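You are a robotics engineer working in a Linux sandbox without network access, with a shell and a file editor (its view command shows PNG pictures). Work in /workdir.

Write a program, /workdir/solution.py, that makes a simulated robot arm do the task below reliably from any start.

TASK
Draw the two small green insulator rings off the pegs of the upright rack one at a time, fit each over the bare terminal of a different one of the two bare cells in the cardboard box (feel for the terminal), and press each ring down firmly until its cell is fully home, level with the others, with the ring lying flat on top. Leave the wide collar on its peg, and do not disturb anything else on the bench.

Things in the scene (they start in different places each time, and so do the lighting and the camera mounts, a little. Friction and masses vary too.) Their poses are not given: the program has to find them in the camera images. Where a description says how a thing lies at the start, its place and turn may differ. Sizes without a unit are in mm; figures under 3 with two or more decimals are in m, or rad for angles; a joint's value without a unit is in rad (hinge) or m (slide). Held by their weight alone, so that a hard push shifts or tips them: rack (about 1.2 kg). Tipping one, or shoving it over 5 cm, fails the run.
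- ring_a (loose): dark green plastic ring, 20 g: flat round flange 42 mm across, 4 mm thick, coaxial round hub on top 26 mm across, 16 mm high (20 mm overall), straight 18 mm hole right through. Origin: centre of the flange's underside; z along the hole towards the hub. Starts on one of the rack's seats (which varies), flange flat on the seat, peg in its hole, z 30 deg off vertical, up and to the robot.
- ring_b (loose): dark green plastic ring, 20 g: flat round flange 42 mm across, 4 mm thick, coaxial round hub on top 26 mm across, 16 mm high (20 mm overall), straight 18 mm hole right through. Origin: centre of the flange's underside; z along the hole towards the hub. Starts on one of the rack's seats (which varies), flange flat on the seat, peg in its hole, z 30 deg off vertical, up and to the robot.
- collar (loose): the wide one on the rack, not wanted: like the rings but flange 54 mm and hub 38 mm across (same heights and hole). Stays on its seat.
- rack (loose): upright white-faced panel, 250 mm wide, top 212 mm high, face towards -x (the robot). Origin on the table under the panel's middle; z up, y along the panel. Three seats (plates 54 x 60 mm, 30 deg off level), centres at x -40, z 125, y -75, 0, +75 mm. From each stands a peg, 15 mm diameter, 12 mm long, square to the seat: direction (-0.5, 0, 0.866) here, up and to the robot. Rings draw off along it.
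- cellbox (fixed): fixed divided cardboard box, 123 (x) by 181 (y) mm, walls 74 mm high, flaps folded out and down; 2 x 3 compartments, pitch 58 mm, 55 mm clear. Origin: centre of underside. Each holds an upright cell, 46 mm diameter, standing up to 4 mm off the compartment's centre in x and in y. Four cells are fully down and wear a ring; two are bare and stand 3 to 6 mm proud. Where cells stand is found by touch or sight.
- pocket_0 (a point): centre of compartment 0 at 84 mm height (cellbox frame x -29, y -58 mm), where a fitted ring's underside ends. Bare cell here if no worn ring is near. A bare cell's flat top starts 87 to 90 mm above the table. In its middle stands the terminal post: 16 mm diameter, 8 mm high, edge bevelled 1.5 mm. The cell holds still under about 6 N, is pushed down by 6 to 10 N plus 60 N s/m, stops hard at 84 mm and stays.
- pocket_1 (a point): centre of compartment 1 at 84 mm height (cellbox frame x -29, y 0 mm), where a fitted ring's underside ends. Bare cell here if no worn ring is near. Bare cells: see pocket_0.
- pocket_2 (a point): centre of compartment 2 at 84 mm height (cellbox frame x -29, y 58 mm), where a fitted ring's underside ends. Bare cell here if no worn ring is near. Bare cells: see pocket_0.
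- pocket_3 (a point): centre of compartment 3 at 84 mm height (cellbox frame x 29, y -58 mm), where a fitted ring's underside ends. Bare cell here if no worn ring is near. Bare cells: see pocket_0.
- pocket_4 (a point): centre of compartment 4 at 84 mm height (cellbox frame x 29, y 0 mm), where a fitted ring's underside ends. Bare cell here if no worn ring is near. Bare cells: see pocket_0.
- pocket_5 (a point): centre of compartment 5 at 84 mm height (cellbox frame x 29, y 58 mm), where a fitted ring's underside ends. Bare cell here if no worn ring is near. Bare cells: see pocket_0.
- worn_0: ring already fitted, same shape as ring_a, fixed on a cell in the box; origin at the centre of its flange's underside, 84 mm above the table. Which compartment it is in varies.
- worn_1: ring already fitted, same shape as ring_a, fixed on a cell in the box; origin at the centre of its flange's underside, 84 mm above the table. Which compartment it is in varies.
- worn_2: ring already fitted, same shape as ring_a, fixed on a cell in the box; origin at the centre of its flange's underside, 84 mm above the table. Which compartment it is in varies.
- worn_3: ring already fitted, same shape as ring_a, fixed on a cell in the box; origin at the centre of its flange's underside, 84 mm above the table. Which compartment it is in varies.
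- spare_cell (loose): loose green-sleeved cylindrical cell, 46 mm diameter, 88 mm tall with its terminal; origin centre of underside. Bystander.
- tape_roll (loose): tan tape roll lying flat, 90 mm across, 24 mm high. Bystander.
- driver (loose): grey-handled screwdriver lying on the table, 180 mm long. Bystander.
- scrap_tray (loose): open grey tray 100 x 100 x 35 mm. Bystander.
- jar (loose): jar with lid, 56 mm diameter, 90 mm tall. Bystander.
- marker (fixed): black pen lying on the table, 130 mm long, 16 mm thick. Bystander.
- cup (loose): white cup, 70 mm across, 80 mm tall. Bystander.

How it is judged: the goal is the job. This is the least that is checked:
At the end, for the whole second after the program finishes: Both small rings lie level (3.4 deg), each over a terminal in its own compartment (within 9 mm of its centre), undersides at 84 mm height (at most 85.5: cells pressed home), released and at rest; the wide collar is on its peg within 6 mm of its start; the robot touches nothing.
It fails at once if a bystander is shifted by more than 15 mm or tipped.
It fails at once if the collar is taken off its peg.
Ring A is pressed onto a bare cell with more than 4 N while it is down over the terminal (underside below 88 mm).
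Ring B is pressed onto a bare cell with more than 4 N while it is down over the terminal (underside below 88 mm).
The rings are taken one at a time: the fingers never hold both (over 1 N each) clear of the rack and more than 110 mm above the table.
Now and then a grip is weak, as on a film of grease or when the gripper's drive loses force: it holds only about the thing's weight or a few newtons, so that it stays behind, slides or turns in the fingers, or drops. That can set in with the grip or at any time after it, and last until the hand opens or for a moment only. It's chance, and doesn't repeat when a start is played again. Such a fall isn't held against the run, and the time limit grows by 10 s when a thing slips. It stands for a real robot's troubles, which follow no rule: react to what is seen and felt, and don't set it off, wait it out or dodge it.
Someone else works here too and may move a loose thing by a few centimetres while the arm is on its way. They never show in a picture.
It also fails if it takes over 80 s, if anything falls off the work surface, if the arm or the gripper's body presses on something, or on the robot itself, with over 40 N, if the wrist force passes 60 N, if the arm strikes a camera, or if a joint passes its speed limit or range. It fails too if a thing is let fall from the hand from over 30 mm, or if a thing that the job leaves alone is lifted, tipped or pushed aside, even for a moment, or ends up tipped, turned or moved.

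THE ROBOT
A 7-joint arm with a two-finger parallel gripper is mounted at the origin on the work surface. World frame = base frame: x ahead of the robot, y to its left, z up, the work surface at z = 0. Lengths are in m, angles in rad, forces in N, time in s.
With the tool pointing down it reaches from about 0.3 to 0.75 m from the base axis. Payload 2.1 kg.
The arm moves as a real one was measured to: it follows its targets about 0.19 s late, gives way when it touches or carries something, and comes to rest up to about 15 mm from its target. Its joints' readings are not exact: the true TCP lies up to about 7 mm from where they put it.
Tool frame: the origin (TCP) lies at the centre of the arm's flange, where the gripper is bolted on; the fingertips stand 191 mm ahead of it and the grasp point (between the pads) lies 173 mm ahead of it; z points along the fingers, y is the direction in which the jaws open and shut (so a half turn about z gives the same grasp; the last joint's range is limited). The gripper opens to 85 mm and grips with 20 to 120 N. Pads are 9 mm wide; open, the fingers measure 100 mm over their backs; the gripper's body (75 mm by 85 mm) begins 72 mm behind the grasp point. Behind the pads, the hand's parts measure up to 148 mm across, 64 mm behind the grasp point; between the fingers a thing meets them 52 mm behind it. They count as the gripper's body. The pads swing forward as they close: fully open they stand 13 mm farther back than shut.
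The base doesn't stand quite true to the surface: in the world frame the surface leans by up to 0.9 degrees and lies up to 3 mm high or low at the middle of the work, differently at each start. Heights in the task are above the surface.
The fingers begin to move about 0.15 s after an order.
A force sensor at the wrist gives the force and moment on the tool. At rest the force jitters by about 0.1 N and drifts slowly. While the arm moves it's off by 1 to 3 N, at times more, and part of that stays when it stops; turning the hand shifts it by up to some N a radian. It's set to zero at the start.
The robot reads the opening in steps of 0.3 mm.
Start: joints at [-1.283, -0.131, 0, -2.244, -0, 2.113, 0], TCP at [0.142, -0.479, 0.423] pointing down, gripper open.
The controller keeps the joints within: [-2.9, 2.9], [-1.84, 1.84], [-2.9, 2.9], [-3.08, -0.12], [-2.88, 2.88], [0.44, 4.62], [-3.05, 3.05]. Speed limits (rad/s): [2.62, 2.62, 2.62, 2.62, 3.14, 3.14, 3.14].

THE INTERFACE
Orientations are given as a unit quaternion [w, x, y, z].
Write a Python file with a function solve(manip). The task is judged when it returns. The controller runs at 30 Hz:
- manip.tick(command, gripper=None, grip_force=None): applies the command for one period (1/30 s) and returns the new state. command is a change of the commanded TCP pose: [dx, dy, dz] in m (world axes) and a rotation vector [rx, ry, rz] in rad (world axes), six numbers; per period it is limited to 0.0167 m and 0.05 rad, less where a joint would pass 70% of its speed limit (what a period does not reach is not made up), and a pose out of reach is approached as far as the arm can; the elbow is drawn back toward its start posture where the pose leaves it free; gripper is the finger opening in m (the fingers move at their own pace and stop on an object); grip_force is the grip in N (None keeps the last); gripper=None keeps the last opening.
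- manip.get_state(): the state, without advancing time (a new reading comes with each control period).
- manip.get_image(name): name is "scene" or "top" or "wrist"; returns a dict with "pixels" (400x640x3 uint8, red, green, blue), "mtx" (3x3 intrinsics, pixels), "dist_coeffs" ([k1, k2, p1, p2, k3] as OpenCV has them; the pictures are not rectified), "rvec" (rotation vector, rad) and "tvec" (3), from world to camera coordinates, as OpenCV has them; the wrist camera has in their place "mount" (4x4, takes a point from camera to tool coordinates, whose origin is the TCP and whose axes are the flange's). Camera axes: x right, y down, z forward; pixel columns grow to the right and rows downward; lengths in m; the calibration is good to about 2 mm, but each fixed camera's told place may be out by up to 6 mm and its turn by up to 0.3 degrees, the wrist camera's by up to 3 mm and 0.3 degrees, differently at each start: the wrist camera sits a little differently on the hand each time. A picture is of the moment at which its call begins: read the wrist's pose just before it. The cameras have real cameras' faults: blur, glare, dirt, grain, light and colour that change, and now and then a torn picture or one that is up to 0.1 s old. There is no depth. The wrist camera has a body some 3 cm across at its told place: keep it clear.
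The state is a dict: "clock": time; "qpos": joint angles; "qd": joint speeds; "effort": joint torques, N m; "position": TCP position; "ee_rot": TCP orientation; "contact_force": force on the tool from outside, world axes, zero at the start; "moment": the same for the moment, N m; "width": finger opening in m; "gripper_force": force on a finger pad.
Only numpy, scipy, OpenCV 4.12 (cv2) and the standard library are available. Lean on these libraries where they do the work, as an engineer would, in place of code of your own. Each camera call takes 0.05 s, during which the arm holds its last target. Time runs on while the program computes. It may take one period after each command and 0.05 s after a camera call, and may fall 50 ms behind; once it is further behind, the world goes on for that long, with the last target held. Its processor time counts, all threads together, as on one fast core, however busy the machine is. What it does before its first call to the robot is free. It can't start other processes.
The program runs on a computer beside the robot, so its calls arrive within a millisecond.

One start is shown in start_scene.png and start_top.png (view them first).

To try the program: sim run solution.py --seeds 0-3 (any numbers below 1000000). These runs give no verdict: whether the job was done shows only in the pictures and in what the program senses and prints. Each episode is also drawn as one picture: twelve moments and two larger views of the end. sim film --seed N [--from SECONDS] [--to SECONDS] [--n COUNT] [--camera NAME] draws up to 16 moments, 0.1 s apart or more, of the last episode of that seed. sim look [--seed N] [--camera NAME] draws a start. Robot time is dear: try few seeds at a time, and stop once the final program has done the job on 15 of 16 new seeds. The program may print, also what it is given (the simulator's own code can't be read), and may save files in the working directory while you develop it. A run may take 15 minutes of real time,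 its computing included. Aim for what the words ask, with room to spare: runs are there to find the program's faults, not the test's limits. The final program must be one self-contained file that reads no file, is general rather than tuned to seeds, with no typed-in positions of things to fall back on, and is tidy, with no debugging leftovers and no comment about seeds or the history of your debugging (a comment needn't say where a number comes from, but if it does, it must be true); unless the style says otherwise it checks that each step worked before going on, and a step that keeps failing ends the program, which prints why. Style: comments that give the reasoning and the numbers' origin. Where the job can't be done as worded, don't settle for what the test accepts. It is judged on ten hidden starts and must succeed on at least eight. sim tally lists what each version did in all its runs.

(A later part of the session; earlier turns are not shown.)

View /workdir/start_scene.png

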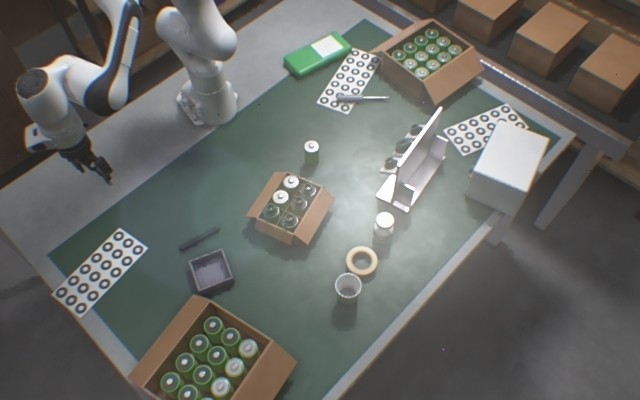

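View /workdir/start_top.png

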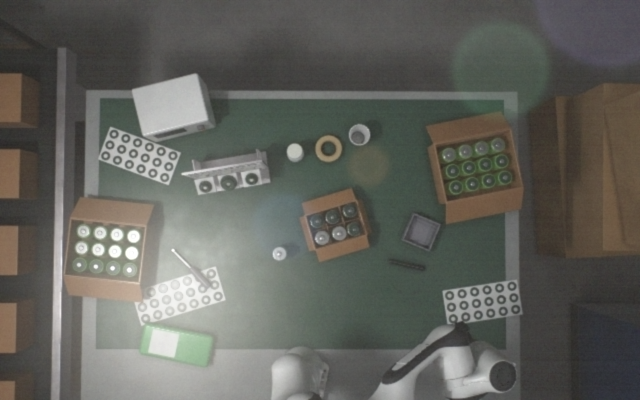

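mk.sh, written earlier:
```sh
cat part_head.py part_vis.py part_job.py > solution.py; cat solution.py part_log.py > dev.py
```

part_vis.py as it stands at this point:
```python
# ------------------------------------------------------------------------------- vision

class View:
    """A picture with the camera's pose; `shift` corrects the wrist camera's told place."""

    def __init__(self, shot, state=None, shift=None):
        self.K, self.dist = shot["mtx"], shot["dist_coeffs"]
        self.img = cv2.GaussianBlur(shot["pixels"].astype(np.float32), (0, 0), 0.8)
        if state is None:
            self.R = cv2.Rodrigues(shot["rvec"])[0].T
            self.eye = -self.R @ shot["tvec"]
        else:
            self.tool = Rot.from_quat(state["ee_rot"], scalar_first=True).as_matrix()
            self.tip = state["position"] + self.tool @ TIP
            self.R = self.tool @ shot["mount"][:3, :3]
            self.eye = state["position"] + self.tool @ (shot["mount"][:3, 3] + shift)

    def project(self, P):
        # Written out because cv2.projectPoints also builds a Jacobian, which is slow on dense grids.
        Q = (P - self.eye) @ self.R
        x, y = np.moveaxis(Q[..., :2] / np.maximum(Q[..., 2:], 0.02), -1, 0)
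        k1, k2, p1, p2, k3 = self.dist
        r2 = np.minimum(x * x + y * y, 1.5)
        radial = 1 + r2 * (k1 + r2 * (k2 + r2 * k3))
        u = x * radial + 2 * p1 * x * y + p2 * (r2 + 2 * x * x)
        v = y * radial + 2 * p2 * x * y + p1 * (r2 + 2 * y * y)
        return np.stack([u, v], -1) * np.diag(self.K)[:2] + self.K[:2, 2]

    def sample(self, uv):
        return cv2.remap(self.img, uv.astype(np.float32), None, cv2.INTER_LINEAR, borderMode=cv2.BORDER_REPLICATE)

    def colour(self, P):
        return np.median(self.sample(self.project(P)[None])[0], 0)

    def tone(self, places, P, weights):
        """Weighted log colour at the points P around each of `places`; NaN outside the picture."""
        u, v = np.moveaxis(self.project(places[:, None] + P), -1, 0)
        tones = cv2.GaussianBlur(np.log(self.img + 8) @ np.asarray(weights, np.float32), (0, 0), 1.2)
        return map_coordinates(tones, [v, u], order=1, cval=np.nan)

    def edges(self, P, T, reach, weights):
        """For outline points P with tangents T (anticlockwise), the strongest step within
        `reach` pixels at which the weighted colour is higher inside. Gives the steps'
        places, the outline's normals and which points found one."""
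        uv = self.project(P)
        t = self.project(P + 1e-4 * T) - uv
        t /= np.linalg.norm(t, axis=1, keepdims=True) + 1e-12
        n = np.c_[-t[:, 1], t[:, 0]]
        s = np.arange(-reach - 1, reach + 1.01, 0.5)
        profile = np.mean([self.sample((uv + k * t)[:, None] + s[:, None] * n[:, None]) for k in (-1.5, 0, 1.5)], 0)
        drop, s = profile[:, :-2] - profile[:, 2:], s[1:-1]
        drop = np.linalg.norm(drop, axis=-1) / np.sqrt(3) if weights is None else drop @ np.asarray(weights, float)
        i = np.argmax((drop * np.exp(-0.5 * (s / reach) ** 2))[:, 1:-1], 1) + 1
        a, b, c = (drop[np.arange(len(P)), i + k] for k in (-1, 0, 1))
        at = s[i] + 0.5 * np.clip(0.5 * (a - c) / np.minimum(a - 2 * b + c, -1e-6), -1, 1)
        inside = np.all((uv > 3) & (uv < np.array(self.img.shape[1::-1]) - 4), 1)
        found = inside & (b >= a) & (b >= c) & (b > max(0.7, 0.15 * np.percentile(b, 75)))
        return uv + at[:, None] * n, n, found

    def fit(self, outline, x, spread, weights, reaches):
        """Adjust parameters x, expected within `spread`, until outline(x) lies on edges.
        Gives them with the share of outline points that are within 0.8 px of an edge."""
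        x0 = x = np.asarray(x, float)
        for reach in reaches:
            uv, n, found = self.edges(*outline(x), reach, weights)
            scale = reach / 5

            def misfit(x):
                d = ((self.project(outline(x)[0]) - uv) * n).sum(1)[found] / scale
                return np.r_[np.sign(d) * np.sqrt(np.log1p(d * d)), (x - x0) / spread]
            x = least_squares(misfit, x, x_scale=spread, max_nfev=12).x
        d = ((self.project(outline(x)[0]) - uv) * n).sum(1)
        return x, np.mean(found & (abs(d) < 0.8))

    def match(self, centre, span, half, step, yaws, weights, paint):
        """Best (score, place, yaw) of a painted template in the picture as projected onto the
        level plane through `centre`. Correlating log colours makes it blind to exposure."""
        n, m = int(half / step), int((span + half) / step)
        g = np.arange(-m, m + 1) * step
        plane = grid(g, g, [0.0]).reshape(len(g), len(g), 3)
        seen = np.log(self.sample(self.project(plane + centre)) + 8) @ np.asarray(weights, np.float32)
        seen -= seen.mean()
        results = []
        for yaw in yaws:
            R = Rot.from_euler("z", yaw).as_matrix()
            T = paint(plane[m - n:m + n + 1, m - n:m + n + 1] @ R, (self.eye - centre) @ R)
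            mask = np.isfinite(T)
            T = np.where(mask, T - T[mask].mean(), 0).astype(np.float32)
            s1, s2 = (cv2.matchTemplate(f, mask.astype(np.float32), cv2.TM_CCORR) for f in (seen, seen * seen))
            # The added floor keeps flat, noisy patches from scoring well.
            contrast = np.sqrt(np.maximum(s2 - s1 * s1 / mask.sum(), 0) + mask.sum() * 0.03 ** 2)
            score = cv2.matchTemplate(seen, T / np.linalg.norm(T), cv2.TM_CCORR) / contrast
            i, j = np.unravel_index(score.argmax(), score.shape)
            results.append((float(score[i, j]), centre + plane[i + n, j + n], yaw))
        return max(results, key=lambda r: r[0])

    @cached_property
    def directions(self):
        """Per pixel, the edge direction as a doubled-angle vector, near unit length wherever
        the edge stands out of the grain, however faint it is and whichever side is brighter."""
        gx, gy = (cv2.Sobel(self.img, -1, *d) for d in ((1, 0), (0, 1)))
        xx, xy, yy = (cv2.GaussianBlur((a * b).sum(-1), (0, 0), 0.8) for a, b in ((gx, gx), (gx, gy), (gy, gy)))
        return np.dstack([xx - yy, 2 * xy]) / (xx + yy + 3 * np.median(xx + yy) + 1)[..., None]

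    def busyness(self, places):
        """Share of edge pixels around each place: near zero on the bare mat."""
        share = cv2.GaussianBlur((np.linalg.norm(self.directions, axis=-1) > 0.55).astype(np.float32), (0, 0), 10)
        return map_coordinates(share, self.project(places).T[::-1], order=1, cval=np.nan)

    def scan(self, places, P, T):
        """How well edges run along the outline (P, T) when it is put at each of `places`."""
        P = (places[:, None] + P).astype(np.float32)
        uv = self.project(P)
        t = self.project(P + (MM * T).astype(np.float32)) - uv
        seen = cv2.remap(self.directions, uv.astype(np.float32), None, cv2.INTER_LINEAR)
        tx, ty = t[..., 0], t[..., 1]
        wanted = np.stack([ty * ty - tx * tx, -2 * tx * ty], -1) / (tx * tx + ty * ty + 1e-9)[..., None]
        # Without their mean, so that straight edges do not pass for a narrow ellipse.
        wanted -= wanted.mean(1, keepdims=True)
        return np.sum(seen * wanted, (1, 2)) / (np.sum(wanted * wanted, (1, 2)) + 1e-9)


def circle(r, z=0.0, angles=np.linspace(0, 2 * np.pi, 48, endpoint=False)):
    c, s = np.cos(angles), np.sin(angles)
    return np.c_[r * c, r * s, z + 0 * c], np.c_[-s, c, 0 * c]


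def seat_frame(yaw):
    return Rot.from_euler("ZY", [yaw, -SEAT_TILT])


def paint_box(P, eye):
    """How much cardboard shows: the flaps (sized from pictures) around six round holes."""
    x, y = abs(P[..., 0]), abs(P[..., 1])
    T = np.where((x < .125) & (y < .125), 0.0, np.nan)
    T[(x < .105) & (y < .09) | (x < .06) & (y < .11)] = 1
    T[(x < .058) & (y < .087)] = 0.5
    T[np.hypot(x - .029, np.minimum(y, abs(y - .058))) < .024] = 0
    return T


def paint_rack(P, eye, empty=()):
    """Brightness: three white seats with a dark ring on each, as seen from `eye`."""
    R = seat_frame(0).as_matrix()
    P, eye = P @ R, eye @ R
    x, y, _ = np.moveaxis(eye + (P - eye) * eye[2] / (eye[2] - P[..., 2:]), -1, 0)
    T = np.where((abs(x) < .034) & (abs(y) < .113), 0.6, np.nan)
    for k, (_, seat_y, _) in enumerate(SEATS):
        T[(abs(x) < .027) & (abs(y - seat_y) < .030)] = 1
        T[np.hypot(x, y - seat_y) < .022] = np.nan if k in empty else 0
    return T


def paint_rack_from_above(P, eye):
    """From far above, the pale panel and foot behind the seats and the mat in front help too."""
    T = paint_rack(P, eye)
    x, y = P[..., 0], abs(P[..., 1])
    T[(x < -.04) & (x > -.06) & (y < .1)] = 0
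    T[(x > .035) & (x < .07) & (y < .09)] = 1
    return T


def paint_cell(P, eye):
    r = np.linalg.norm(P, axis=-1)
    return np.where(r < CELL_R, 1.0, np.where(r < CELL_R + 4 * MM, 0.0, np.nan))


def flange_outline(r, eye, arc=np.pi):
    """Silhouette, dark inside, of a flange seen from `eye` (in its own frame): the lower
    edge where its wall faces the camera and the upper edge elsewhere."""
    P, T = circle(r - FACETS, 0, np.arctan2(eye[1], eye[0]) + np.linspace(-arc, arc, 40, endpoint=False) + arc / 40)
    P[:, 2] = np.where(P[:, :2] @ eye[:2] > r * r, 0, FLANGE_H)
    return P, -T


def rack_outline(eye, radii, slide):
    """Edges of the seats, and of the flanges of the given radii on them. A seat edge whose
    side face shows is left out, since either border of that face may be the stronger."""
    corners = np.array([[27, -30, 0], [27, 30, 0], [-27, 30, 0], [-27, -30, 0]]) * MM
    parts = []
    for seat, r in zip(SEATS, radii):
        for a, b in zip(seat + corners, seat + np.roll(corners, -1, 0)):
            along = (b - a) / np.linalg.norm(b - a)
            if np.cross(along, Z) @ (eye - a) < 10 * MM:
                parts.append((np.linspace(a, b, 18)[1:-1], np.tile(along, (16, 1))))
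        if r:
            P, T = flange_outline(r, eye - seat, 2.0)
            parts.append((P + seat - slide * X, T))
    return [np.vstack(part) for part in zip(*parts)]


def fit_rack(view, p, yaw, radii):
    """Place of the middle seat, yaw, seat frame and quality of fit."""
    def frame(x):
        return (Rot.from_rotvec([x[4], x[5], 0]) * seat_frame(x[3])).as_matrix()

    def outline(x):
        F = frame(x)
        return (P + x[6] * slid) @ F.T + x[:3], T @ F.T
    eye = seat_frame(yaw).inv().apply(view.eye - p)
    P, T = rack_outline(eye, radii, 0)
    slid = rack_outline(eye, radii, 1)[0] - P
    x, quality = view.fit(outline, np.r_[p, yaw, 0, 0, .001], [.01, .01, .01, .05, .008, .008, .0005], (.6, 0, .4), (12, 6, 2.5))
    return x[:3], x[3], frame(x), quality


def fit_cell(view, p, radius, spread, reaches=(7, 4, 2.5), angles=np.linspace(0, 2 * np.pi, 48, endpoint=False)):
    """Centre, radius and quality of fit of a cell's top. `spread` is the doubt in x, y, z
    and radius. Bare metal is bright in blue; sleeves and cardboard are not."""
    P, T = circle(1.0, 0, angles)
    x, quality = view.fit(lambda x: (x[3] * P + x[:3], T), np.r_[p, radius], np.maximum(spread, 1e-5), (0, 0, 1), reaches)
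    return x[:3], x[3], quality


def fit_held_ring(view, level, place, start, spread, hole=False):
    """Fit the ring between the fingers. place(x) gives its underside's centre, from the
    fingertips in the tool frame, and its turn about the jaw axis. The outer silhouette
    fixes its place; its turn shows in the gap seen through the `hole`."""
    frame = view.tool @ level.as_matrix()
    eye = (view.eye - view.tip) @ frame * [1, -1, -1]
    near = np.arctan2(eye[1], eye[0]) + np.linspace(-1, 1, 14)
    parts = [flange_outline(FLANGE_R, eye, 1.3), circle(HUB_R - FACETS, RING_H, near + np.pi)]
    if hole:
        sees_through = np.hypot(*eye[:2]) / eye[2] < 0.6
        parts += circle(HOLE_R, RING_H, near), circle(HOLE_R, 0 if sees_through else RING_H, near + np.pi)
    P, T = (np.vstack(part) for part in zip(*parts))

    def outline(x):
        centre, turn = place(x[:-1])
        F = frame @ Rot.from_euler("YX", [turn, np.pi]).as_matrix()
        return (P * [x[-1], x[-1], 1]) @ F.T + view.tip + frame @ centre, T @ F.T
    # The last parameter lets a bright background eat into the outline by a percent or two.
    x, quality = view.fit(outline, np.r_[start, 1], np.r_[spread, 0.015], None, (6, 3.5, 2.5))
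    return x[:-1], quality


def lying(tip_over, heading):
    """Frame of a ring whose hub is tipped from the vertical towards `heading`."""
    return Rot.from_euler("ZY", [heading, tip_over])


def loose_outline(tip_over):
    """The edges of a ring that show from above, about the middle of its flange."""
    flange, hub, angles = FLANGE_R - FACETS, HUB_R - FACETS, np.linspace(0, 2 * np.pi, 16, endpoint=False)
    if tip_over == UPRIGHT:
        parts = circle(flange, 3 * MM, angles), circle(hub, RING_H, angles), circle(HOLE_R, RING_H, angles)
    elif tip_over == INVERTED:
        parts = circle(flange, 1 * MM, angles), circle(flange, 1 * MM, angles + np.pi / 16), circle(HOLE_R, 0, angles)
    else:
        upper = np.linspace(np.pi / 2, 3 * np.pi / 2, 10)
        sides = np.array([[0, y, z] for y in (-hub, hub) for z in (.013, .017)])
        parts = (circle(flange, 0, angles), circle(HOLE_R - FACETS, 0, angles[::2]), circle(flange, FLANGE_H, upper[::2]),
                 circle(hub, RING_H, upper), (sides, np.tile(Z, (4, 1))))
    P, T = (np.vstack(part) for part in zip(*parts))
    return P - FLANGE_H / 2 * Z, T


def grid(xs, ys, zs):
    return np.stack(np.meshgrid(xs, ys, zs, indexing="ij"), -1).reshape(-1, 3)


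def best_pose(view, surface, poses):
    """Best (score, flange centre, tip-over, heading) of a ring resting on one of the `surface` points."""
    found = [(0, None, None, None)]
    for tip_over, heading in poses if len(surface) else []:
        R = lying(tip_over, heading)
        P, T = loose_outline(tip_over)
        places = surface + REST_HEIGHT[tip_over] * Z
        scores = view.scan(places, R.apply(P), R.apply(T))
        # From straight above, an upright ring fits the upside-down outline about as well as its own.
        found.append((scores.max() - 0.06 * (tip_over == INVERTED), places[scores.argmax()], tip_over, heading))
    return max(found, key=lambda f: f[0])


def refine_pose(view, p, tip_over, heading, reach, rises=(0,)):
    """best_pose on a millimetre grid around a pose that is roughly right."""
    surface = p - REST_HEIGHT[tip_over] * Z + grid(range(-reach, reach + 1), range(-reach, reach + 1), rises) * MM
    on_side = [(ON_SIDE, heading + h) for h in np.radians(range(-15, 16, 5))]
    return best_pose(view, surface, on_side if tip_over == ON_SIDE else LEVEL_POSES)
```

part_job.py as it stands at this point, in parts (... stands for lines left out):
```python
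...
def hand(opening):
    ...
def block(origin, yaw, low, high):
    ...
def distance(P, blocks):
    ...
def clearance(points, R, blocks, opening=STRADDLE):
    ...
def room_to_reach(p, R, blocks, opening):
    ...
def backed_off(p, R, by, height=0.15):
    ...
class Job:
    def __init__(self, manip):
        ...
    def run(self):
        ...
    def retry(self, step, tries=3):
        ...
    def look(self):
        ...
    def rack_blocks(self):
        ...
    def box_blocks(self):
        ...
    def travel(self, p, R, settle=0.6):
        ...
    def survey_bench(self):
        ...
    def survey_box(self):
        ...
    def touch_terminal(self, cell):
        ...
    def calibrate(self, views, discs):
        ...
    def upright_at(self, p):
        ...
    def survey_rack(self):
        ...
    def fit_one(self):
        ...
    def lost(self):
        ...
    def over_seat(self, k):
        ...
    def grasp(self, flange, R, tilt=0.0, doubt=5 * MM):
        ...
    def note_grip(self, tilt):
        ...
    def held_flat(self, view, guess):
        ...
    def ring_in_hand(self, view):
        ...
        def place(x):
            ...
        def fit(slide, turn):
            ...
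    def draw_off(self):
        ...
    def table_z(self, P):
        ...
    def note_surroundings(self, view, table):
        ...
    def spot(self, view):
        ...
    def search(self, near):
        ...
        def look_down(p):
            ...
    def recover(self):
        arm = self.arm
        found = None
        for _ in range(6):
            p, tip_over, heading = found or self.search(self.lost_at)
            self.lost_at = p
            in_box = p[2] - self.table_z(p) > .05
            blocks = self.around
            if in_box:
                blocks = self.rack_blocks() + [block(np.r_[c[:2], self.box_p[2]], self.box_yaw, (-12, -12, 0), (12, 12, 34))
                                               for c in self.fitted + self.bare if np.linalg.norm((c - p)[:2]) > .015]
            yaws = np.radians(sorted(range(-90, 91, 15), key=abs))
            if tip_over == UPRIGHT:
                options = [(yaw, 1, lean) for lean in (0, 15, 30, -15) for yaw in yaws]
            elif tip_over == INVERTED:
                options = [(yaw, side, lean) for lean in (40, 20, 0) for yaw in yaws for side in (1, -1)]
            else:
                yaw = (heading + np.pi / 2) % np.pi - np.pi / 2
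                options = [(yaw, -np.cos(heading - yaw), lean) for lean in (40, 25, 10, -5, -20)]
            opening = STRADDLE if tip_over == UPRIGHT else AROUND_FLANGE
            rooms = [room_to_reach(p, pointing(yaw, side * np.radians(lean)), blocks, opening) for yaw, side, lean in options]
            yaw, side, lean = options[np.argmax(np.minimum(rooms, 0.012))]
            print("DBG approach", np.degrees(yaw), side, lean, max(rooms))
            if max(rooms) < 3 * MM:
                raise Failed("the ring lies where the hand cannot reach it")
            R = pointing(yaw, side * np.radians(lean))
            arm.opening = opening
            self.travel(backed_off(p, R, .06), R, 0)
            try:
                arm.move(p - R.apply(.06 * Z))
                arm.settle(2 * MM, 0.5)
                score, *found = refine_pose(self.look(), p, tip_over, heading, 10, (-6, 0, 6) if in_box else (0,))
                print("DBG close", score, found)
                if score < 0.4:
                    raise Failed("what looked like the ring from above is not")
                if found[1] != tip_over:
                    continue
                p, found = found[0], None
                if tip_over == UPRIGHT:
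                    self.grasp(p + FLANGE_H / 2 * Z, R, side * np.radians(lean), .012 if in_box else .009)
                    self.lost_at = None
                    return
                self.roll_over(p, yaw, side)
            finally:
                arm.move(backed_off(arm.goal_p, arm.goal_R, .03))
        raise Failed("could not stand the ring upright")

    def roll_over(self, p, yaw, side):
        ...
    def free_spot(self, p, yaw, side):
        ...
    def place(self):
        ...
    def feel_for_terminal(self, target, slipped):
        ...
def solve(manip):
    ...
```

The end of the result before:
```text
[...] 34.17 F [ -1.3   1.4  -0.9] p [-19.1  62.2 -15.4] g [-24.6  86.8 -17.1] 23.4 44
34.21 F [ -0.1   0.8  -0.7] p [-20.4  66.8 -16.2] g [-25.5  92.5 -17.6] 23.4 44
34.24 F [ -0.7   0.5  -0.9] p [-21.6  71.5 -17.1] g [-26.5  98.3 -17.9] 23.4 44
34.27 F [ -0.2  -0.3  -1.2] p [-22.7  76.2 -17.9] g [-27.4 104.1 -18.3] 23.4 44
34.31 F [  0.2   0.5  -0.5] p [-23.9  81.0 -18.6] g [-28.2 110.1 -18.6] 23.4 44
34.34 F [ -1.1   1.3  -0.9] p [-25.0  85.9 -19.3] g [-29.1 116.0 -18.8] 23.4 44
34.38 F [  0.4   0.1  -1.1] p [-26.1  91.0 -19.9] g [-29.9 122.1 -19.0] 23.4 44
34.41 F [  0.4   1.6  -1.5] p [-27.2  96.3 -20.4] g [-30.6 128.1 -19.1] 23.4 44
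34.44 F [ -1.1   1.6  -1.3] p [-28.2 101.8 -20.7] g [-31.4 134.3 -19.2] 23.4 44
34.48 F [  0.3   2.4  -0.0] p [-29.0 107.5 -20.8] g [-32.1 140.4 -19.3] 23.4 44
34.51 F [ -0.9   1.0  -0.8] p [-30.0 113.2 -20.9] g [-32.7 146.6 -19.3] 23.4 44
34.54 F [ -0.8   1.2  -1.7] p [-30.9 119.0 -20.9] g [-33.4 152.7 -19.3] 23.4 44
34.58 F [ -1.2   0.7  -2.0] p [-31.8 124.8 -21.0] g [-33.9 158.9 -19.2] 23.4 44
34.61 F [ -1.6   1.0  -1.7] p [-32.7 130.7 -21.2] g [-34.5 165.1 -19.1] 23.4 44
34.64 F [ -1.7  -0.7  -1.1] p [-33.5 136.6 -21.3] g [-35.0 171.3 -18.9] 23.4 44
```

```bash
cd /workdir && cat v13.py v16.py v17.py; python3 - <<'E'
import pickle,glob
for f in sorted(glob.glob('data/r_2166*.pkl')):
    d=pickle.load(open(f,'rb')); print(f,len(d['ims']),d['log'][-1]['clock'])
E
```

```text
from solution import *
import pickle,sys,time,solution,builtins
np.set_printoptions(precision=3,suppress=True,linewidth=200)
def job(f):
    d=pickle.load(open(f,'rb'));I=d['ims']; j=Job.__new__(Job); j.spare=[]; j.shift=I[1][3]; j.radii=None; j.tilt=0
    class M:
        k=0
        def get_state(s): return I[s.k][1]
        def get_image(s,n): s.k+=1; return I[s.k-1][2]
    class A: pass
    tips=[l['position']+Rot.from_quat(l['ee_rot'],scalar_first=True).apply(TIP) for l in d['log'] if l['clock']<I[3][1]['clock']]
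    j.manip=M(); j.arm=A(); j.travel=lambda *a:None; j.touch_terminal=lambda c:min(t[2] for t in tips if np.linalg.norm((t-c)[:2])<.01)-.008
    solution.print=lambda *a:None
    j.survey_bench(); j.survey_box(); j.survey_rack(); del solution.print
    return j,I
if __name__=='__main__':
  out=[]
  for f in sys.argv[1:]:
    j,I=job(f); print(f)
    for n,st,sh,shift in I[4:]:
        if n!='wrist': continue
        v=View(sh,st,shift)
        if v.tip[2]<.24: continue
        j.lost_at=v.tip-.04*X
        t=time.process_time(); r=j.spot(v); print('=>',r,[b[0] for b in j.spare],round(time.process_time()-t,2))
        if r: 
            q=r[0]; ot=solution.best_pose; solution.best_pose=lambda v,S,P:ot(v,S[np.linalg.norm((S-q)[:,:2],axis=1)>.04],P); j.spot(v); solution.best_pose=ot
        im=sh['pixels'][...,::-1].copy()
        if r:
            for u in v.project(lying(*r[1:]).apply(loose_outline(r[1])[0])+r[0]): cv2.circle(im,tuple(np.round(u).astype(int)),1,(0,0,255),-1)
        out.append(im)
  out+=[out[0]*0]*(-len(out)%4); cv2.imwrite('pics/a.png',cv2.resize(np.vstack([np.hstack(out[i:i+4]) for i in range(0,len(out),4)]),None,fx=.8,fy=.8,interpolation=cv2.INTER_AREA))
from v13 import *
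I=pickle.load(open('data/r_216671740.pkl','rb'))['ims']; out=[]
for n,st,sh,shift in [i for i in I if i[1]['clock']>18.5][:4]:
    v=View(sh,st,shift); G=grid(np.arange(.44,.47,.001),np.arange(.22,.25,.001),[.0066])
    r=best_pose(v,G,[(ON_SIDE,h) for h in np.radians(np.arange(0,360,10))]); print(r)
    c=np.clip(v.project(r[1]).astype(int),[40,40],[590,350]); a=cv2.resize((np.clip(sh['pixels'][c[1]-40:c[1]+40,c[0]-40:c[0]+40,::-1]*1.8,0,255)).astype(np.uint8),None,fx=6,fy=6,interpolation=cv2.INTER_CUBIC); b=a.copy()
    for u in v.project(lying(*r[2:]).apply(loose_outline(r[2])[0])+r[1]): cv2.circle(b,tuple(np.round((u-c+40)*6+2.5).astype(int)),2,(0,0,255),-1)
    out.append(np.vstack([a,b]))
cv2.imwrite('pics/b.png',np.hstack(out))
from solution import *
import pickle
I=[i for i in pickle.load(open('data/r_216187367.pkl','rb'))['ims'] if 25<i[1]['clock']<36]
cv2.imwrite('pics/b.png',np.hstack([cv2.resize(i[2]['pixels'][170:330,280:430,::-1],None,fx=3,fy=3,interpolation=cv2.INTER_CUBIC) for i in I]))
data/r_216645233.pkl 18 49.4667
data/r_216645690.pkl 18 50.35
data/r_216656210.pkl 21 59.8417
data/r_216671740.pkl 31 64.0833
```

```bash
cd /workdir && python3 v16.py
```

View /workdir/pics/b.png

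```text
(np.float64(0.3242726764053599), array([0.455, 0.236, 0.026]), np.float64(2.0344439357957027), np.float64(5.934119456780721))
(np.float64(0.3908367201736799), array([0.454, 0.233, 0.026]), np.float64(2.0344439357957027), np.float64(6.1086523819801535))
(np.float64(0.4701171332982381), array([0.452, 0.24 , 0.026]), np.float64(2.0344439357957027), np.float64(0.0))
(np.float64(0.3771299217795052), array([0.452, 0.238, 0.026]), np.float64(2.0344439357957027), np.float64(0.0))
```

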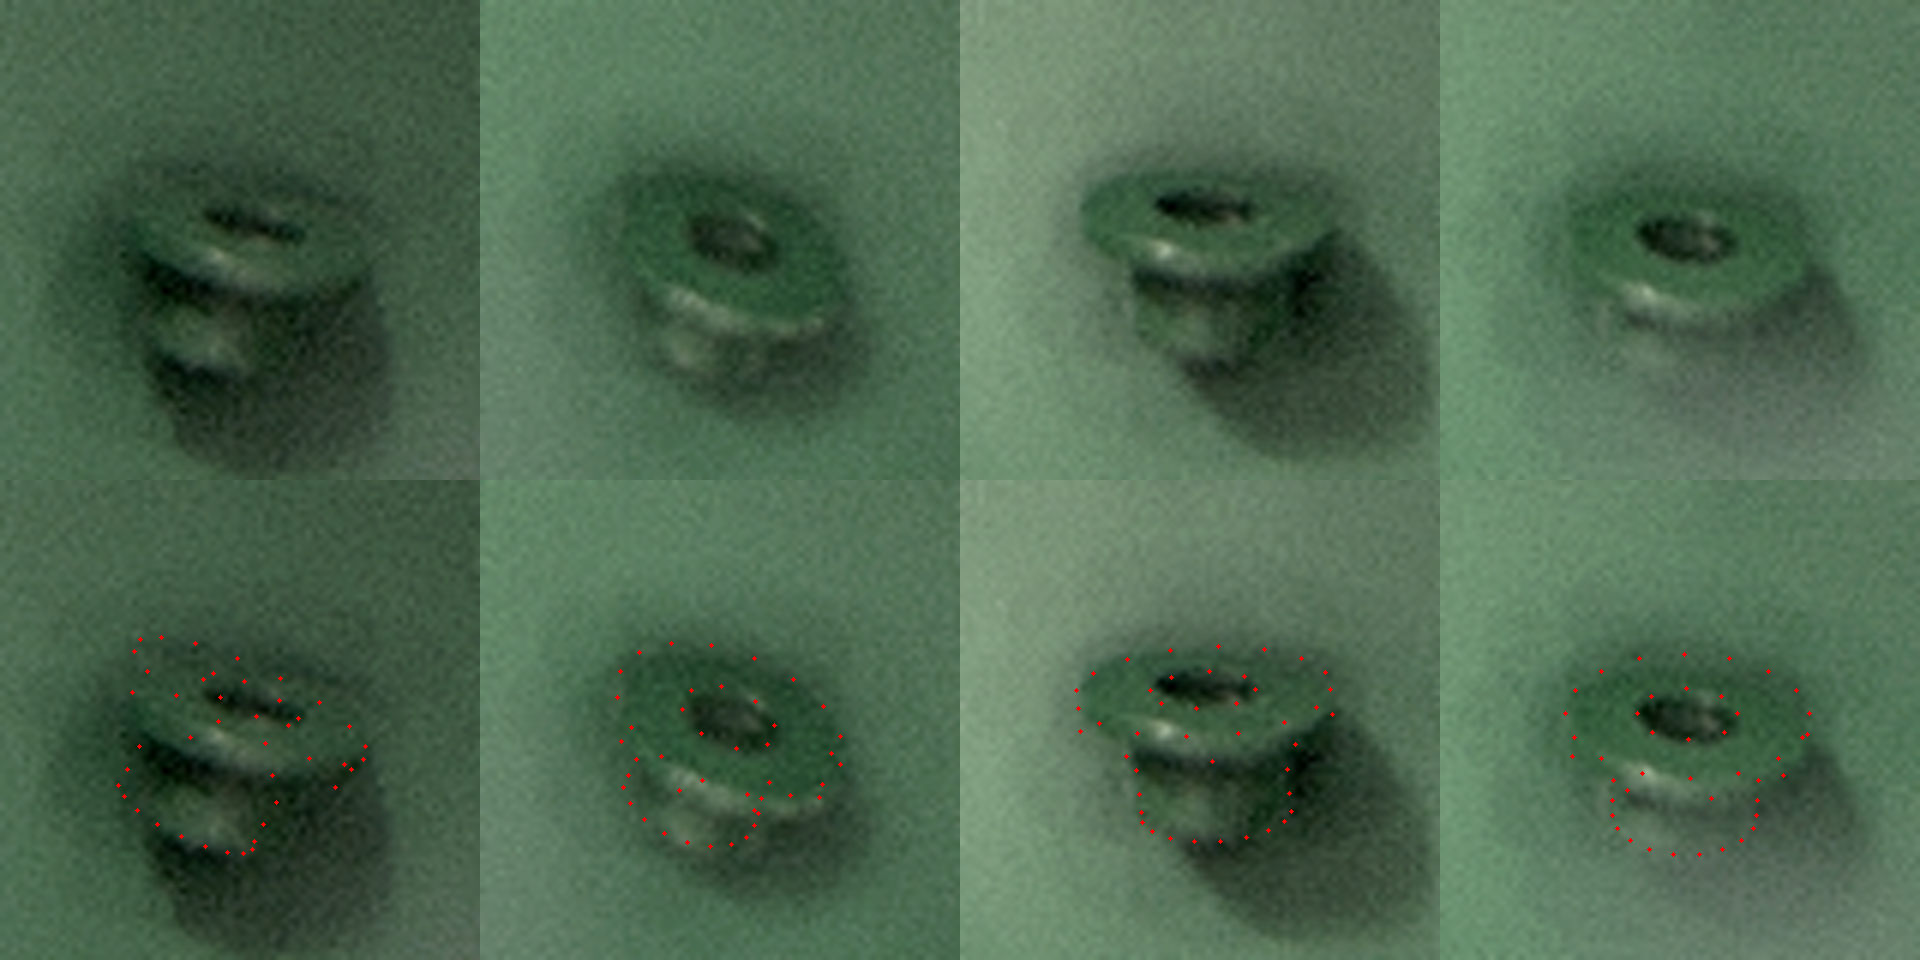

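```bash
cd /workdir && cat > v18.py <<'E'
from v13 import *
I=pickle.load(open('data/r_216671740.pkl','rb'))['ims']
V=[View(sh,st,shift) for n,st,sh,shift in I if st['clock']>18.5]
V=[v for v in V if np.all(abs(v.project(np.array([.452,.238,.026]))-[320,200])<[290,170])][:8]; print(len(V))
def outline(hole,flange,hubr,hubh,zf,parts):
    angles=np.linspace(0,2*np.pi,16,endpoint=False); upper=np.linspace(np.pi/2,3*np.pi/2,10)
    sides=np.array([[0,y,z] for y in (-hubr,hubr) for z in (.013,.017)])
    ps=[circle(flange,zf,angles),circle(hole,0,angles[::2]),circle(flange,FLANGE_H,upper[::2]),circle(hubr,hubh,upper),(sides,np.tile(Z,(4,1))),circle(hole,0,angles[1::2]),circle(flange,FLANGE_H,upper[1::2])]
    P,T=(np.vstack(p) for p in zip(*[ps[k] for k in parts])); return P-.002*Z,T
G=grid(np.arange(.444,.462,.001),np.arange(.228,.246,.001),[.026])
def sc(tilt=116.6,hole=8.45,flange=20.45,hubr=12.45,hubh=20,zf=0,parts=(0,1,2,3,4)):
    P,T=outline(*np.array([hole,flange,hubr,hubh,zf])*MM,parts); out=[]
    for v in V:
        out.append(max(v.scan(G,R.apply(P),R.apply(T)).max() for R in [lying(np.radians(tilt),h) for h in np.radians(range(-20,21,5))]))
    return np.array(out)
def show(**k): s=sc(**k); print(k,s,round(s.mean(),3))
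show()
for t in (104,108,112,120): show(tilt=t)
for h in (6,7,8): show(tilt=112,hole=h)
for h in (19,20): show(tilt=112,hole=7,flange=h)
for h in (17,18.5): show(tilt=112,hole=7,hubh=h)
for h in (.7,1.5): show(tilt=112,hole=7,zf=h)
show(tilt=112,hole=7,parts=(0,1,2,3,4,5,6)); show(tilt=112,hole=7,parts=(0,1,2,5,6))
E
python3 v18.py
```

```text
8
{} [0.325 0.402 0.491 0.391 0.288 0.365 0.499 0.396] 0.395
{'tilt': 104} [0.303 0.313 0.365 0.323 0.259 0.341 0.38  0.289] 0.322
{'tilt': 108} [0.302 0.368 0.432 0.344 0.282 0.368 0.447 0.322] 0.358
{'tilt': 112} [0.287 0.401 0.484 0.365 0.301 0.384 0.48  0.364] 0.383
{'tilt': 120} [0.335 0.388 0.497 0.404 0.29  0.353 0.496 0.402] 0.396
{'tilt': 112, 'hole': 6} [0.292 0.357 0.446 0.355 0.279 0.348 0.472 0.327] 0.359
{'tilt': 112, 'hole': 7} [0.29  0.385 0.462 0.355 0.287 0.36  0.458 0.325] 0.365
{'tilt': 112, 'hole': 8} [0.287 0.398 0.479 0.355 0.298 0.378 0.471 0.352] 0.377
{'tilt': 112, 'hole': 7, 'flange': 19} [0.288 0.362 0.463 0.324 0.295 0.334 0.466 0.31 ] 0.355
{'tilt': 112, 'hole': 7, 'flange': 20} [0.286 0.379 0.461 0.35  0.29  0.352 0.459 0.323] 0.363
{'tilt': 112, 'hole': 7, 'hubh': 17} [0.319 0.337 0.399 0.38  0.302 0.343 0.45  0.361] 0.361
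{'tilt': 112, 'hole': 7, 'hubh': 18.5} [0.297 0.355 0.436 0.38  0.295 0.345 0.472 0.335] 0.365
{'tilt': 112, 'hole': 7, 'zf': 0.7} [0.296 0.365 0.449 0.363 0.285 0.341 0.465 0.332] 0.362
{'tilt': 112, 'hole': 7, 'zf': 1.5} [0.311 0.341 0.443 0.37  0.275 0.333 0.467 0.344] 0.36
{'tilt': 112, 'hole': 7, 'parts': (0, 1, 2, 3, 4, 5, 6)} [0.305 0.397 0.48  0.367 0.29  0.384 0.474 0.374] 0.384
{'tilt': 112, 'hole': 7, 'parts': (0, 1, 2, 5, 6)} [0.367 0.499 0.476 0.506 0.335 0.496 0.508 0.509] 0.462
```

```bash
cd /workdir && cat > v19.py <<'E'
exec(open('v18.py').read().split("show()\n")[0])
def flipped(parts,tilt=116.6):
    P,T=outline(*np.array([8.45,20.45,12.45,20,0])*MM,parts)
    return np.array([max(v.scan(G,R.apply(P),R.apply(T)).max() for R in [lying(np.radians(tilt),h) for h in np.radians(range(160,201,5))]) for v in V])
for parts in [(0,1,2,3,4),(0,1,2,5,6),(0,1,2,5),(0,1,5),(0,1,2,4,5,6),(0,1,2,3,5,6)]:
    show(parts=parts); print('   flipped',flipped(parts))
E
python3 v19.py
```

```text
8
{'parts': (0, 1, 2, 3, 4)} [0.325 0.402 0.491 0.391 0.288 0.365 0.499 0.396] 0.395
   flipped [0.178 0.267 0.317 0.313 0.203 0.235 0.293 0.33 ]
{'parts': (0, 1, 2, 5, 6)} [0.405 0.566 0.565 0.562 0.335 0.527 0.566 0.578] 0.513
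   flipped [0.245 0.444 0.416 0.595 0.261 0.402 0.431 0.61 ]
{'parts': (0, 1, 2, 5)} [0.411 0.573 0.548 0.573 0.322 0.526 0.558 0.585] 0.512
   flipped [0.282 0.447 0.457 0.596 0.277 0.426 0.431 0.612]
{'parts': (0, 1, 5)} [0.394 0.58  0.566 0.602 0.361 0.55  0.593 0.617] 0.533
   flipped [0.306 0.431 0.485 0.586 0.315 0.434 0.455 0.619]
{'parts': (0, 1, 2, 4, 5, 6)} [0.343 0.492 0.56  0.53  0.309 0.464 0.556 0.541] 0.474
   flipped [0.229 0.28  0.375 0.469 0.235 0.255 0.351 0.489]
{'parts': (0, 1, 2, 3, 5, 6)} [0.397 0.496 0.543 0.455 0.326 0.454 0.538 0.467] 0.46
   flipped [0.203 0.376 0.34  0.468 0.215 0.35  0.355 0.469]
```

```bash
cd /workdir && python3 - <<'E'
s=open('part_vis.py').read()
s=s.replace('''        parts = (circle(flange, 0, angles), circle(HOLE_R - FACETS, 0, angles[::2]), circle(flange, FLANGE_H, upper[::2]),
                 circle(hub, RING_H, upper), (sides, np.tile(Z, (4, 1))))
''','''        parts = (circle(flange, 0, angles), circle(HOLE_R - FACETS, 0, angles), circle(flange, FLANGE_H, upper),
                 (sides, np.tile(Z, (4, 1))))
''')
s=s.replace("on_side = [(ON_SIDE, heading + h) for h in np.radians(range(-15, 16, 5))]","on_side = [(ON_SIDE, heading + h + flip) for h in np.radians(range(-15, 16, 5)) for flip in (0, np.pi)]")
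open('part_vis.py','w').write(s)
s=open('part_job.py').read()
s=s.replace("                if found[1] != tip_over:\n","                if found[1] != tip_over or np.cos(found[2] - heading) < 0:\n")
open('part_job.py','w').write(s)
E
sh mk.sh; python3 v13.py data/r_216671740.pkl data/r_216656210.pkl data/r_216645690.pkl data/r_216645233.pkl data/r_216516659.pkl data/r_216456276.pkl data/r_216449031.pkl 2>&1 | sed 's/np.float..//g; s/array//g' | cut -c1-200
```

```text
data/r_216671740.pkl
DBG spot 1098 [((0.3510220322246521), ([0.456, 0.237, 0.026]), (2.0344439357957027), (6.1086523819801535))]
=> None [] 0.28
DBG spot 1093 [((0.49208383355668806), ([0.455, 0.234, 0.026]), (2.0344439357957027), (6.021385919380437))]
=> [([0.455, 0.234, 0.026]), (2.0344439357957027), (6.021385919380437)] [([0.396, 0.035, 0.086])] 0.3
DBG spot 1093 [((0.28410900347790313), ([0.452, 0.07 , 0.008]), 0.0, 0)]
DBG spot 1010 [((0.5574980462845762), ([0.452, 0.241, 0.026]), (2.0344439357957027), (-0.08726646259971647))]
=> [([0.452, 0.241, 0.026]), (2.0344439357957027), (-0.08726646259971647)] [([0.396, 0.035, 0.086]), ([0.396, 0.035, 0.086])] 0.29
DBG spot 1010 [((0.44649963708241514), ([0.643, 0.449, 0.026]), (2.0344439357957027), (4.276056667386107))]
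DBG spot 1251 [((0.5319268139061012), ([0.452, 0.238, 0.026]), (2.0344439357957027), (-0.08726646259971647))]
=> [([0.452, 0.238, 0.026]), (2.0344439357957027), (-0.08726646259971647)] [([0.396, 0.035, 0.086]), ([0.396, 0.035, 0.086]), ([0.394, 0.04 , 0.086])] 0.33
DBG spot 1251 [((0.31983561163006197), ([ 0.518, -0.058,  0.026]), (2.0344439357957027), (2.792526803190927))]
DBG spot 679 [((0.21748419273324376), ([0.434, 0.041, 0.026]), (2.0344439357957027), (0.34906585039886584)), ((0.18423931407999133), ([ 0.588, -0.207,  0.105]), 0.0, 0)]
=> None [([0.396, 0.035, 0.086]), ([0.396, 0.035, 0.086]), ([0.394, 0.04 , 0.086]), ([0.394, 0.04 , 0.086])] 0.22
DBG spot 614 [((0.3352095894591486), ([ 0.788, -0.049,  0.026]), (2.0344439357957027), (2.8797932657906435))]
=> None [([0.396, 0.035, 0.086]), ([0.396, 0.035, 0.086]), ([0.394, 0.04 , 0.086]), ([0.394, 0.04 , 0.086]), ([ 0.729, -0.063,  0.086])] 0.28
DBG spot 1137 [((0.3097513951012748), ([0.461, 0.237, 0.026]), (2.0344439357957027), (0.0))]
=> None [([0.396, 0.035, 0.086]), ([0.396, 0.035, 0.086]), ([0.394, 0.04 , 0.086]), ([0.394, 0.04 , 0.086]), ([ 0.729, -0.063,  0.086])] 0.31
DBG spot 1020 [((0.46584258662800515), ([0.455, 0.234, 0.026]), (2.0344439357957027), (-0.08726646259971647))]
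=> [([0.455, 0.234, 0.026]), (2.0344439357957027), (-0.08726646259971647)] [([0.396, 0.035, 0.086]), ([0.396, 0.035, 0.086]), ([0.394, 0.04 , 0.086]), ([0.394, 0.04 , 0.086]), ([ 0.729, -0.063,  0.086
DBG spot 1020 [((0.30947615969271), ([0.457, 0.072, 0.008]), 0.0, 0)]
DBG spot 1020 [((0.5577849187582744), ([0.451, 0.24 , 0.026]), (2.0344439357957027), (-0.08726646259971647))]
=> [([0.451, 0.24 , 0.026]), (2.0344439357957027), (-0.08726646259971647)] [([0.396, 0.035, 0.086]), ([0.396, 0.035, 0.086]), ([0.394, 0.04 , 0.086]), ([0.394, 0.04 , 0.086]), ([ 0.729, -0.063,  0.086
DBG spot 1020 [((0.4542257545913028), ([0.64 , 0.448, 0.026]), (2.0344439357957027), (4.276056667386107))]
DBG spot 1265 [((0.5375353586371261), ([0.453, 0.238, 0.026]), (2.0344439357957027), (0.0))]
=> [([0.453, 0.238, 0.026]), (2.0344439357957027), (0.0)] [([0.396, 0.035, 0.086]), ([0.396, 0.035, 0.086]), ([0.394, 0.04 , 0.086]), ([0.394, 0.04 , 0.086]), ([ 0.729, -0.063,  0.086]), ([0.395, 0.03
DBG spot 1265 [((0.3793315271175856), ([0.387, 0.399, 0.026]), (2.0344439357957027), (4.799655442984406))]
DBG spot 647 [((0.21510802712608942), ([ 0.507, -0.374,  0.025]), (2.0344439357957027), (4.101523742186674)), ((0.16300748153598524), ([ 0.588, -0.207,  0.105]), 0.0, 0)]
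=> None [([0.396, 0.035, 0.086]), ([0.396, 0.035, 0.086]), ([0.394, 0.04 , 0.086]), ([0.394, 0.04 , 0.086]), ([ 0.729, -0.063,  0.086]), ([0.395, 0.033, 0.086]), ([0.395, 0.033, 0.086]), ([0.394, 0.04
DBG spot 640 [((0.34579725138506345), ([ 0.788, -0.049,  0.026]), (2.0344439357957027), (2.8797932657906435))]
=> None [([0.396, 0.035, 0.086]), ([0.396, 0.035, 0.086]), ([0.394, 0.04 , 0.086]), ([0.394, 0.04 , 0.086]), ([ 0.729, -0.063,  0.086]), ([0.395, 0.033, 0.086]), ([0.395, 0.033, 0.086]), ([0.394, 0.04
DBG spot 1154 [((0.3321835726531034), ([0.456, 0.237, 0.026]), (2.0344439357957027), (6.1086523819801535))]
=> None [([0.396, 0.035, 0.086]), ([0.396, 0.035, 0.086]), ([0.394, 0.04 , 0.086]), ([0.394, 0.04 , 0.086]), ([ 0.729, -0.063,  0.086]), ([0.395, 0.033, 0.086]), ([0.395, 0.033, 0.086]), ([0.394, 0.04
DBG spot 1042 [((0.5415859886704295), ([0.455, 0.234, 0.026]), (2.0344439357957027), (-0.08726646259971647))]
=> [([0.455, 0.234, 0.026]), (2.0344439357957027), (-0.08726646259971647)] [([0.396, 0.035, 0.086]), ([0.396, 0.035, 0.086]), ([0.394, 0.04 , 0.086]), ([0.394, 0.04 , 0.086]), ([ 0.729, -0.063,  0.086
DBG spot 1042 [((0.3057384641748229), ([0.453, 0.07 , 0.008]), 0.0, 0)]
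DBG spot 1011 [((0.5530306624217162), ([0.452, 0.24 , 0.026]), (2.0344439357957027), (-0.08726646259971647))]
=> [([0.452, 0.24 , 0.026]), (2.0344439357957027), (-0.08726646259971647)] [([0.396, 0.035, 0.086]), ([0.396, 0.035, 0.086]), ([0.394, 0.04 , 0.086]), ([0.394, 0.04 , 0.086]), ([ 0.729, -0.063,  0.086
DBG spot 1011 [((0.44520213126862856), ([0.644, 0.448, 0.026]), (2.0344439357957027), (4.276056667386107))]
DBG spot 1275 [((0.5179070987572492), ([0.453, 0.238, 0.026]), (2.0344439357957027), (-0.08726646259971647))]
=> [([0.453, 0.238, 0.026]), (2.0344439357957027), (-0.08726646259971647)] [([0.396, 0.035, 0.086]), ([0.396, 0.035, 0.086]), ([0.394, 0.04 , 0.086]), ([0.394, 0.04 , 0.086]), ([ 0.729, -0.063,  0.086
DBG spot 1275 [((0.3207731012816813), ([0.519, 0.518, 0.026]), (2.0344439357957027), (5.323254218582705))]
DBG spot 647 [((0.19615064456226072), ([ 0.506, -0.375,  0.025]), (2.0344439357957027), (4.101523742186674)), ((0.1629872572139314), ([ 0.588, -0.207,  0.105]), 0.0, 0)]
=> None [([0.396, 0.035, 0.086]), ([0.396, 0.035, 0.086]), ([0.394, 0.04 , 0.086]), ([0.394, 0.04 , 0.086]), ([ 0.729, -0.063,  0.086]), ([0.395, 0.033, 0.086]), ([0.395, 0.033, 0.086]), ([0.394, 0.04
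DBG spot 652 [((0.33652419610187656), ([ 0.789, -0.05 ,  0.026]), (2.0344439357957027), (2.8797932657906435))]
=> None [([0.396, 0.035, 0.086]), ([0.396, 0.035, 0.086]), ([0.394, 0.04 , 0.086]), ([0.394, 0.04 , 0.086]), ([ 0.729, -0.063,  0.086]), ([0.395, 0.033, 0.086]), ([0.395, 0.033, 0.086]), ([0.394, 0.04
DBG spot 1140 [((0.29443356175919266), ([0.456, 0.237, 0.026]), (2.0344439357957027), (6.1086523819801535))]
=> None [([0.396, 0.035, 0.086]), ([0.396, 0.035, 0.086]), ([0.394, 0.04 , 0.086]), ([0.394, 0.04 , 0.086]), ([ 0.729, -0.063,  0.086]), ([0.395, 0.033, 0.086]), ([0.395, 0.033, 0.086]), ([0.394, 0.04
DBG spot 1030 [((0.543499237274391), ([0.455, 0.234, 0.026]), (2.0344439357957027), (-0.08726646259971647))]
=> [([0.455, 0.234, 0.026]), (2.0344439357957027), (-0.08726646259971647)] [([0.396, 0.035, 0.086]), ([0.396, 0.035, 0.086]), ([0.394, 0.04 , 0.086]), ([0.394, 0.04 , 0.086]), ([ 0.729, -0.063,  0.086
DBG spot 1030 [((0.2894103200059456), ([0.452, 0.072, 0.008]), 0.0, 0)]
DBG spot 1009 [((0.5591308649561417), ([0.452, 0.24 , 0.026]), (2.0344439357957027), (-0.08726646259971647))]
=> [([0.452, 0.24 , 0.026]), (2.0344439357957027), (-0.08726646259971647)] [([0.396, 0.035, 0.086]), ([0.396, 0.035, 0.086]), ([0.394, 0.04 , 0.086]), ([0.394, 0.04 , 0.086]), ([ 0.729, -0.063,  0.086
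DBG spot 1009 [((0.4553905797877484), ([0.643, 0.448, 0.026]), (2.0344439357957027), (4.276056667386107))]
DBG spot 1274 [((0.5226890700061116), ([0.453, 0.238, 0.026]), (2.0344439357957027), (-0.08726646259971647))]
=> [([0.453, 0.238, 0.026]), (2.0344439357957027), (-0.08726646259971647)] [([0.396, 0.035, 0.086]), ([0.396, 0.035, 0.086]), ([0.394, 0.04 , 0.086]), ([0.394, 0.04 , 0.086]), ([ 0.729, -0.063,  0.086
DBG spot 1274 [((0.33705336923374235), ([0.511, 0.513, 0.026]), (2.0344439357957027), (5.235987755982989))]
DBG spot 667 [((0.21280271205907775), ([0.434, 0.042, 0.026]), (2.0344439357957027), (0.34906585039886584)), ((0.13215272673408163), ([ 0.589, -0.213,  0.095]), 0.0, 0)]
=> None [([0.396, 0.035, 0.086]), ([0.396, 0.035, 0.086]), ([0.394, 0.04 , 0.086]), ([0.394, 0.04 , 0.086]), ([ 0.729, -0.063,  0.086]), ([0.395, 0.033, 0.086]), ([0.395, 0.033, 0.086]), ([0.394, 0.04
DBG spot 648 [((0.33443844280469814), ([ 0.788, -0.05 ,  0.026]), (2.0344439357957027), (2.8797932657906435))]
=> None [([0.396, 0.035, 0.086]), ([0.396, 0.035, 0.086]), ([0.394, 0.04 , 0.086]), ([0.394, 0.04 , 0.086]), ([ 0.729, -0.063,  0.086]), ([0.395, 0.033, 0.086]), ([0.395, 0.033, 0.086]), ([0.394, 0.04
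data/r_216656210.pkl
DBG spot 774 [((0.2433457018656402), ([ 0.411, -0.062,  0.025]), (2.0344439357957027), (5.1487212933832724))]
=> None [([ 0.411, -0.012,  0.085])] 0.25
DBG spot 893 [((0.7252317109660587), ([0.294, 0.013, 0.007]), 0.0, 0)]
=> [([0.294, 0.013, 0.007]), 0.0, 0] [([ 0.411, -0.012,  0.085]), ([ 0.411, -0.014,  0.085])] 0.27
DBG spot 893 [((0.38641336833345563), ([ 0.415, -0.209,  0.024]), (2.0344439357957027), (2.8797932657906435))]
DBG spot 967 [((0.7454052660239558), ([0.297, 0.012, 0.007]), 0.0, 0)]
=> [([0.297, 0.012, 0.007]), 0.0, 0] [([ 0.411, -0.012,  0.085]), ([ 0.411, -0.014,  0.085]), ([ 0.411, -0.014,  0.085]), ([ 0.414, -0.014,  0.085])] 0.28
DBG spot 967 [((0.33777794754282275), ([ 0.348, -0.279,  0.024]), (2.0344439357957027), (2.6179938779914944))]
data/r_216645690.pkl
DBG spot 215 [((0.18225463740455794), ([ 0.487, -0.04 ,  0.005]), 0.0, 0)]
=> None [([0.47 , 0.055, 0.082])] 0.15
DBG spot 713 [((0.5575356252869058), ([0.424, 0.143, 0.003]), 0.0, 0)]
=> [([0.424, 0.143, 0.003]), 0.0, 0] [([0.47 , 0.055, 0.082]), ([0.469, 0.052, 0.082])] 0.23
DBG spot 713 [((0.4375548847803155), ([0.383, 0.448, 0.02 ]), (2.0344439357957027), (5.235987755982989))]
data/r_216645233.pkl
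DBG spot 791 [((0.7306434396718764), ([0.492, 0.106, 0.01 ]), 0.0, 0)]
=> [([0.492, 0.106, 0.01 ]), 0.0, 0] [([0.696, 0.02 , 0.087])] 0.26
DBG spot 791 [((0.4900681198147006), ([0.679, 0.039, 0.027]), (2.0344439357957027), (2.0943951023931953))]
DBG spot 1188 [((0.753803859645834), ([0.496, 0.103, 0.01 ]), 0.0, 0)]
=> [([0.496, 0.103, 0.01 ]), 0.0, 0] [([0.696, 0.02 , 0.087]), ([0.696, 0.02 , 0.087]), ([0.427, 0.048, 0.086])] 0.33
DBG spot 1188 [((0.2910142593472821), ([0.422, 0.322, 0.028]), (2.0344439357957027), (4.363323129985824))]
data/r_216516659.pkl
DBG spot 569 [((0.6822100655619432), ([0.587, 0.204, 0.011]), 0.0, 0)]
=> [([0.587, 0.204, 0.011]), 0.0, 0] [] 0.22
DBG spot 569 [((0.4212206060545363), ([0.683, 0.041, 0.028]), (2.0344439357957027), (2.007128639793479))]
DBG spot 613 [((0.2949016834355487), ([0.424, 0.008, 0.025]), (2.0344439357957027), (4.363323129985824)), ((0.8246444764628723), ([ 0.482, -0.207,  0.093]), 0.0, 0)]
=> [([ 0.482, -0.207,  0.093]), 0.0, 0] [([ 0.613, -0.512,  0.085])] 0.25
DBG spot 613 [((0.2949016834355487), ([0.424, 0.008, 0.025]), (2.0344439357957027), (4.363323129985824)), ((0.2504576401069455), ([ 0.487, -0.112,  0.093]), 0.0, 0)]
data/r_216456276.pkl
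DBG spot 904 [((0.7452544583779037), ([0.498, 0.009, 0.008]), 0.0, 0)]
=> [([0.498, 0.009, 0.008]), 0.0, 0] [([0.44 , 0.034, 0.086])] 0.23
DBG spot 904 [((0.2328007523356482), ([0.44 , 0.006, 0.025]), (2.0344439357957027), (4.71238898038469))]
data/r_216449031.pkl
DBG spot 380 [((0.2692842850060603), ([ 0.729, -0.117,  0.023]), (2.0344439357957027), (2.1816615649929116))]
=> None [] 0.17
DBG spot 242 [((0.6761302759598348), ([ 0.511, -0.002,  0.005]), 0.0, 0)]
=> [([ 0.511, -0.002,  0.005]), 0.0, 0] [([0.438, 0.017, 0.083])] 0.14
DBG spot 242 [((0.42094737748833877), ([ 0.553, -0.204,  0.023]), (2.0344439357957027), (1.7453292519943298))]
```

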